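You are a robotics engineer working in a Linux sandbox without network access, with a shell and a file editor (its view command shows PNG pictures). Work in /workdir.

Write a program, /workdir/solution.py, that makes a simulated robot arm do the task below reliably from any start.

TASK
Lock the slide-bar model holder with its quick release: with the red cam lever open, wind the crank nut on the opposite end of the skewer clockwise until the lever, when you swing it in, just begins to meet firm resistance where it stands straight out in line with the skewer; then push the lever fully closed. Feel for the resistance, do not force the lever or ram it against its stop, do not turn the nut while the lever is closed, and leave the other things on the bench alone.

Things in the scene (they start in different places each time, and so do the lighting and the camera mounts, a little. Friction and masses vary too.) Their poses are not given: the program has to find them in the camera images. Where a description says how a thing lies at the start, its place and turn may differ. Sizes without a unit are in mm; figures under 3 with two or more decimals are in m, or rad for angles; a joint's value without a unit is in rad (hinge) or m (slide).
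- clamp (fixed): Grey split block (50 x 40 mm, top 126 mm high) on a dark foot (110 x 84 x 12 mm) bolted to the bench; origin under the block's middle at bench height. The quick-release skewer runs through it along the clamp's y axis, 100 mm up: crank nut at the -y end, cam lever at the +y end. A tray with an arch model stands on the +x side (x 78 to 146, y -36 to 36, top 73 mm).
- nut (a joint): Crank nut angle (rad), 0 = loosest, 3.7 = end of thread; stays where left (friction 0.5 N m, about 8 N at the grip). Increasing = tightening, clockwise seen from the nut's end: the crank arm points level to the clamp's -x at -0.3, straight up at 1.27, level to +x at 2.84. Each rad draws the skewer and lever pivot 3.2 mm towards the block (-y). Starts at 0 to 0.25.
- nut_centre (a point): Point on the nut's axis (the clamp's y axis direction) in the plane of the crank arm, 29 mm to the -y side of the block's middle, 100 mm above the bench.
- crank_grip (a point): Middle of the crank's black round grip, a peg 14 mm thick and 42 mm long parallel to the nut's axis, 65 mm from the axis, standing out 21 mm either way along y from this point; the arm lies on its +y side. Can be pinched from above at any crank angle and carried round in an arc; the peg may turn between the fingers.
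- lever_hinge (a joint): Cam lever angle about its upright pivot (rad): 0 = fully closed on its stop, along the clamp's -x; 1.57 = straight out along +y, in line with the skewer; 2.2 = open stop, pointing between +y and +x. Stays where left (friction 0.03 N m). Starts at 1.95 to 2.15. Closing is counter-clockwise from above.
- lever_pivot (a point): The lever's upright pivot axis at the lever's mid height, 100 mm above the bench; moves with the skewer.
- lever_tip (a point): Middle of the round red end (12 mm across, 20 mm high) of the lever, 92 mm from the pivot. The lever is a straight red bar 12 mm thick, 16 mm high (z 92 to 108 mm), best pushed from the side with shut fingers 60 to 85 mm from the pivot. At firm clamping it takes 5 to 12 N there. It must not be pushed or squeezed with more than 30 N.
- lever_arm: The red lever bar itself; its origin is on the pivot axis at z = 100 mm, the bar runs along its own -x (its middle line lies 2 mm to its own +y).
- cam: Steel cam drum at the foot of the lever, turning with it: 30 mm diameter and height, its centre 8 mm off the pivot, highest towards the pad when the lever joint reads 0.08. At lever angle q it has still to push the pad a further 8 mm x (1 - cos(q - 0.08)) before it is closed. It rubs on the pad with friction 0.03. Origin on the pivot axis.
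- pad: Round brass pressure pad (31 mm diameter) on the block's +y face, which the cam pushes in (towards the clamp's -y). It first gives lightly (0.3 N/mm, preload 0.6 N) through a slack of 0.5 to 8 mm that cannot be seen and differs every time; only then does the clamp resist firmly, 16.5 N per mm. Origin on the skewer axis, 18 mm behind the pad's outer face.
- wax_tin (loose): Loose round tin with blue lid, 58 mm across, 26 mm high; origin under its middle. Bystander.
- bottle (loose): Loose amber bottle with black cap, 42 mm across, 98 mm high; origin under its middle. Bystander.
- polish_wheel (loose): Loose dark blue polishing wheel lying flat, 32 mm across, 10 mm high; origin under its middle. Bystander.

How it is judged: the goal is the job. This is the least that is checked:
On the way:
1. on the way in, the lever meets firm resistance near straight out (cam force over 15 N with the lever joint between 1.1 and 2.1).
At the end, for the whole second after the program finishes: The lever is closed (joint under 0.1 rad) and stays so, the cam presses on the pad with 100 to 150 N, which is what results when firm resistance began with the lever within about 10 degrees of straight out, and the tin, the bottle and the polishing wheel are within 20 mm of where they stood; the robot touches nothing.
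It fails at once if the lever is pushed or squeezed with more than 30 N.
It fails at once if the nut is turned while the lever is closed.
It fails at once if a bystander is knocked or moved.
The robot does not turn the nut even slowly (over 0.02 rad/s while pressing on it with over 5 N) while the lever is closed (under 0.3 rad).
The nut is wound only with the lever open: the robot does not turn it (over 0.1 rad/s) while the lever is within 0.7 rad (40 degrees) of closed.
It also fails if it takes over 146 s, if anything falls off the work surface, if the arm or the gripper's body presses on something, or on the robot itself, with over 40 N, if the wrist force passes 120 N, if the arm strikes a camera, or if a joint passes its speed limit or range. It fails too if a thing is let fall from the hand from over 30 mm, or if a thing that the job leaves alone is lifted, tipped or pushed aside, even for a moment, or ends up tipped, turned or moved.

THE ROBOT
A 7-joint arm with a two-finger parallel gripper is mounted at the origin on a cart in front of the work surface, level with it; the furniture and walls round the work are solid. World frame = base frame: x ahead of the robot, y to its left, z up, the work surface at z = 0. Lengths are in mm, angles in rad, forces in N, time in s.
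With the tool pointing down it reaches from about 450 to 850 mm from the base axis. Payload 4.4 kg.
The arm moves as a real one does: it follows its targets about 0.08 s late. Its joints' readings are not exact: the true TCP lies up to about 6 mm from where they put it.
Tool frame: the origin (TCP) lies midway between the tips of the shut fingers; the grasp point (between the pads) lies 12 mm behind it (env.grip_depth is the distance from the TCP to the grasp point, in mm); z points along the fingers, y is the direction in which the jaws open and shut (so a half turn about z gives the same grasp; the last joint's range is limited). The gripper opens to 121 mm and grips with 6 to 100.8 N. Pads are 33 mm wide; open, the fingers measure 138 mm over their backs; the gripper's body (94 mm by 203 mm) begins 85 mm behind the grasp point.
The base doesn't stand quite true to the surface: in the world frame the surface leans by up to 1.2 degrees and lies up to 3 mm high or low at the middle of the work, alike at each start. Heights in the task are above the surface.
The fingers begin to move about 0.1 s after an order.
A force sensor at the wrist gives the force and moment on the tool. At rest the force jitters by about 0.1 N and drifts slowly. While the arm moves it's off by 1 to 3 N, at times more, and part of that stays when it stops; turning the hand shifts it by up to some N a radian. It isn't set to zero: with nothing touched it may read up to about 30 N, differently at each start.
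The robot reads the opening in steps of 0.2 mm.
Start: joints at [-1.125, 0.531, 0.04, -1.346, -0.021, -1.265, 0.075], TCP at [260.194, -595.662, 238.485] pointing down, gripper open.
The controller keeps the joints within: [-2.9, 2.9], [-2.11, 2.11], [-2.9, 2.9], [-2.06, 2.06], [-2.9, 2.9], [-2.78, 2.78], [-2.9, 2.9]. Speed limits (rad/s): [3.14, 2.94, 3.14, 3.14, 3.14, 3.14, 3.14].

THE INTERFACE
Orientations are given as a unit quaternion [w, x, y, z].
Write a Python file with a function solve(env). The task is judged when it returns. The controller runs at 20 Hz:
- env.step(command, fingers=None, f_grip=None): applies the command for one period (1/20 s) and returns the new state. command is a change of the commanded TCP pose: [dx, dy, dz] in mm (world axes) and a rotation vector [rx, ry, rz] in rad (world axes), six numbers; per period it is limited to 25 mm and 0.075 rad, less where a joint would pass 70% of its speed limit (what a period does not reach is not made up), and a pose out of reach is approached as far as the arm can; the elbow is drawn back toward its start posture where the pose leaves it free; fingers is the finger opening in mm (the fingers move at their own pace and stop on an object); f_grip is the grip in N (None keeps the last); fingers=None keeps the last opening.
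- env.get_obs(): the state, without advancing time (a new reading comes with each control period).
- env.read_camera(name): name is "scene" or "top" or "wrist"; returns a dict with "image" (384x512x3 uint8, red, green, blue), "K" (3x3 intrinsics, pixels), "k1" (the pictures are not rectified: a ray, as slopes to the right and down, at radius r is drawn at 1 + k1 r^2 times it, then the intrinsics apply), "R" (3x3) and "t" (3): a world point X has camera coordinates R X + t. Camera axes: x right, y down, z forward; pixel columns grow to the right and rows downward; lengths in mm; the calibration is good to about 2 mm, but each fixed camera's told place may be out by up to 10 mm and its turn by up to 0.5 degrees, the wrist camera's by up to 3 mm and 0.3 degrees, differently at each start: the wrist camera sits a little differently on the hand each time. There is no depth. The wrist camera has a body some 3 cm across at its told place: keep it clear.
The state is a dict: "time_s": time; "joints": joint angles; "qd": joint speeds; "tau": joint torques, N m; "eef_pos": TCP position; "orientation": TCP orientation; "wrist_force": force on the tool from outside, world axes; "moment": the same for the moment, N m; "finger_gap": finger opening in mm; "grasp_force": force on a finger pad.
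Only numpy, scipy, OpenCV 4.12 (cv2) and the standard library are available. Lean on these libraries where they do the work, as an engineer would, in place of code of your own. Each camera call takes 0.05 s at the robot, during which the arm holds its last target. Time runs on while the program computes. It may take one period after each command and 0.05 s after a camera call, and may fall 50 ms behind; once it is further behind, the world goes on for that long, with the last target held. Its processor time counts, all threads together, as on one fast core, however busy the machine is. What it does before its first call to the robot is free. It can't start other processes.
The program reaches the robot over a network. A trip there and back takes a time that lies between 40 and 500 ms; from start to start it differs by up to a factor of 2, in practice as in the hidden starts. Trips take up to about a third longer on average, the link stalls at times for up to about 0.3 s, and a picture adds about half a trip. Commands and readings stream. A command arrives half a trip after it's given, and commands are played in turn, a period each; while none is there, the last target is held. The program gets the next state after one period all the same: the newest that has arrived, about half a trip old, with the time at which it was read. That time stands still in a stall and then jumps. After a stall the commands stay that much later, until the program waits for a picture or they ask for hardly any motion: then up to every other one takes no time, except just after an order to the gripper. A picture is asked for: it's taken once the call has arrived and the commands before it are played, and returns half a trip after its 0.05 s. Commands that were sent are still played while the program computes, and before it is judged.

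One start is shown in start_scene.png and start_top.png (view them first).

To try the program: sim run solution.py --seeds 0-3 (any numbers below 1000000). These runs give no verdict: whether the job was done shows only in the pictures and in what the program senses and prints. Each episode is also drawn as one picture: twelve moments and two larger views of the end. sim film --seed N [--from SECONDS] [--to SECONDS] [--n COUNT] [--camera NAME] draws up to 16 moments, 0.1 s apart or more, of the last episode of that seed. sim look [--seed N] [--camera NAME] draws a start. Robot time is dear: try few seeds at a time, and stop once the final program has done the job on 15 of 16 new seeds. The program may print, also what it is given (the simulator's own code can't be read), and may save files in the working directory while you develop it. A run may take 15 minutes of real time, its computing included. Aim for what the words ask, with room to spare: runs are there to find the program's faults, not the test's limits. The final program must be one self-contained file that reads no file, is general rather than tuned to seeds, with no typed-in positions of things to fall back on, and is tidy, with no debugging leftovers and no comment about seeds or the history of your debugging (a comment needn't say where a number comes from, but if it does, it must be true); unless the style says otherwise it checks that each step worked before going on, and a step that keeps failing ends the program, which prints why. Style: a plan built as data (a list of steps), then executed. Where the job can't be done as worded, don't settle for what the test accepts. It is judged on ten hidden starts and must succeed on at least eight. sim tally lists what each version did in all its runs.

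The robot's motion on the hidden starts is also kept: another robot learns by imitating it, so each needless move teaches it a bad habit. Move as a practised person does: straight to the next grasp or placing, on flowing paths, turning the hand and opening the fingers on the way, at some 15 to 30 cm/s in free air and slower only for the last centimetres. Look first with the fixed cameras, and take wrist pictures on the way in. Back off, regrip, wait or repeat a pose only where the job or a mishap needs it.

View /workdir/start_scene.png

View /workdir/start_top.png

```bash
cd /workdir; ls -la; sim --help; sim run --help; sim look --help; sim film --help; nproc; python3 -c "import matplotlib; print(matplotlib.__version__)"
```

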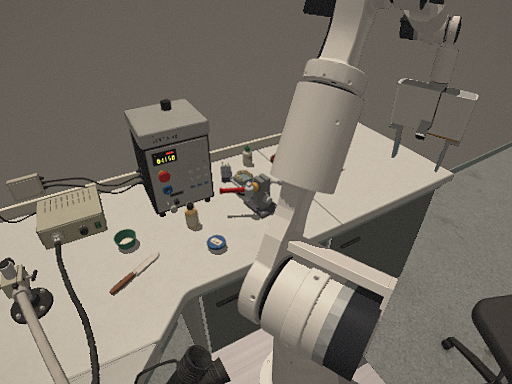

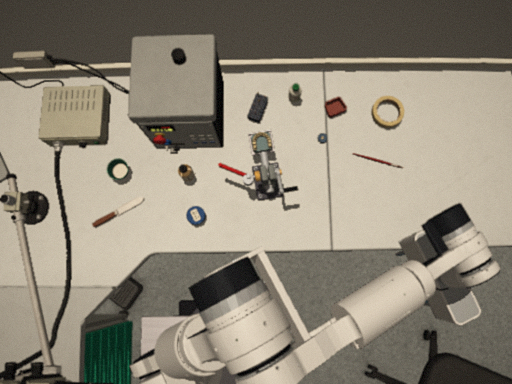

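```text
total 688
drwxr-xr-x  3 agent agent   4096 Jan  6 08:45 .
drwxr-xr-x 23 root  root    4096 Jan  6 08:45 ..
drwxr-xr-x  2 agent agent   4096 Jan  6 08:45 pics
-rw-r--r--  1 agent agent 348033 Jan  1  1970 start_scene.png
-rw-r--r--  1 agent agent 343810 Jan  1  1970 start_top.png
usage: sim [-h] {run,look,film,tally} ...

positional arguments:
  {run,look,film,tally}

options:
  -h, --help            show this help message and exit
usage: sim run [-h] [--seeds SEEDS] [--film] program

positional arguments:
  program

options:
  -h, --help     show this help message and exit
  --seeds SEEDS
  --film
usage: sim look [-h] [--seed SEED] [--camera CAMERA]

options:
  -h, --help       show this help message and exit
  --seed SEED
  --camera CAMERA
usage: sim film [-h] [--seed SEED] [--from START] [--to STOP] [--n N]
                [--camera CAMERA]

options:
  -h, --help       show this help message and exit
  --seed SEED
  --from START
  --to STOP
  --n N
  --camera CAMERA
4
Traceback (most recent call last):
  File "<string>", line 1, in <module>
    import matplotlib; print(matplotlib.__version__)
    ^^^^^^^^^^^^^^^^^
ModuleNotFoundError: No module named 'matplotlib'
```

```bash
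cd /workdir; ls pics; for s in 0 1 2 3; do sim look --seed $s --camera top; done; sim look --seed 0 --camera wrist; sim look --seed 1; ls -la pics; python3 -V; python3 -c "import scipy,numpy;print(scipy.__version__,numpy.__version__)"; sim tally
```

```text
picture: /workdir/pics/look_1.png
picture: /workdir/pics/look_2.png
picture: /workdir/pics/look_3.png
picture: /workdir/pics/look_4.png
picture: /workdir/pics/look_5.png
picture: /workdir/pics/look_6.png
total 2008
drwxr-xr-x 2 agent agent   4096 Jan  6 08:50 .
drwxr-xr-x 3 agent agent   4096 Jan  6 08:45 ..
-rw-r--r-- 1 agent agent 341341 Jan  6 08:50 look_1.png
-rw-r--r-- 1 agent agent 344164 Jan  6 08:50 look_2.png
-rw-r--r-- 1 agent agent 345842 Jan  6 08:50 look_3.png
-rw-r--r-- 1 agent agent 343225 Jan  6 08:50 look_4.png
-rw-r--r-- 1 agent agent 311569 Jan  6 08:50 look_5.png
-rw-r--r-- 1 agent agent 347455 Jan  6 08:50 look_6.png
Python 3.13.15
1.16.1 2.3.5
no runs yet
```

```bash
cd /workdir; python3 -c "
import cv2,numpy as np
ims=[cv2.imread(f'pics/look_{i}.png') for i in range(1,7)]
cv2.imwrite('m.png',np.vstack([np.hstack(ims[0:3]),np.hstack(ims[3:6])]))
c=[cv2.resize(i[90:250,170:370],None,fx=4,fy=4,interpolation=cv2.INTER_CUBIC) for i in ims[:4]]
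cv2.imwrite('m2.png',np.vstack([np.hstack(c[0:2]),np.hstack(c[2:4])]))
"
```

View /workdir/m.png

View /workdir/m2.png

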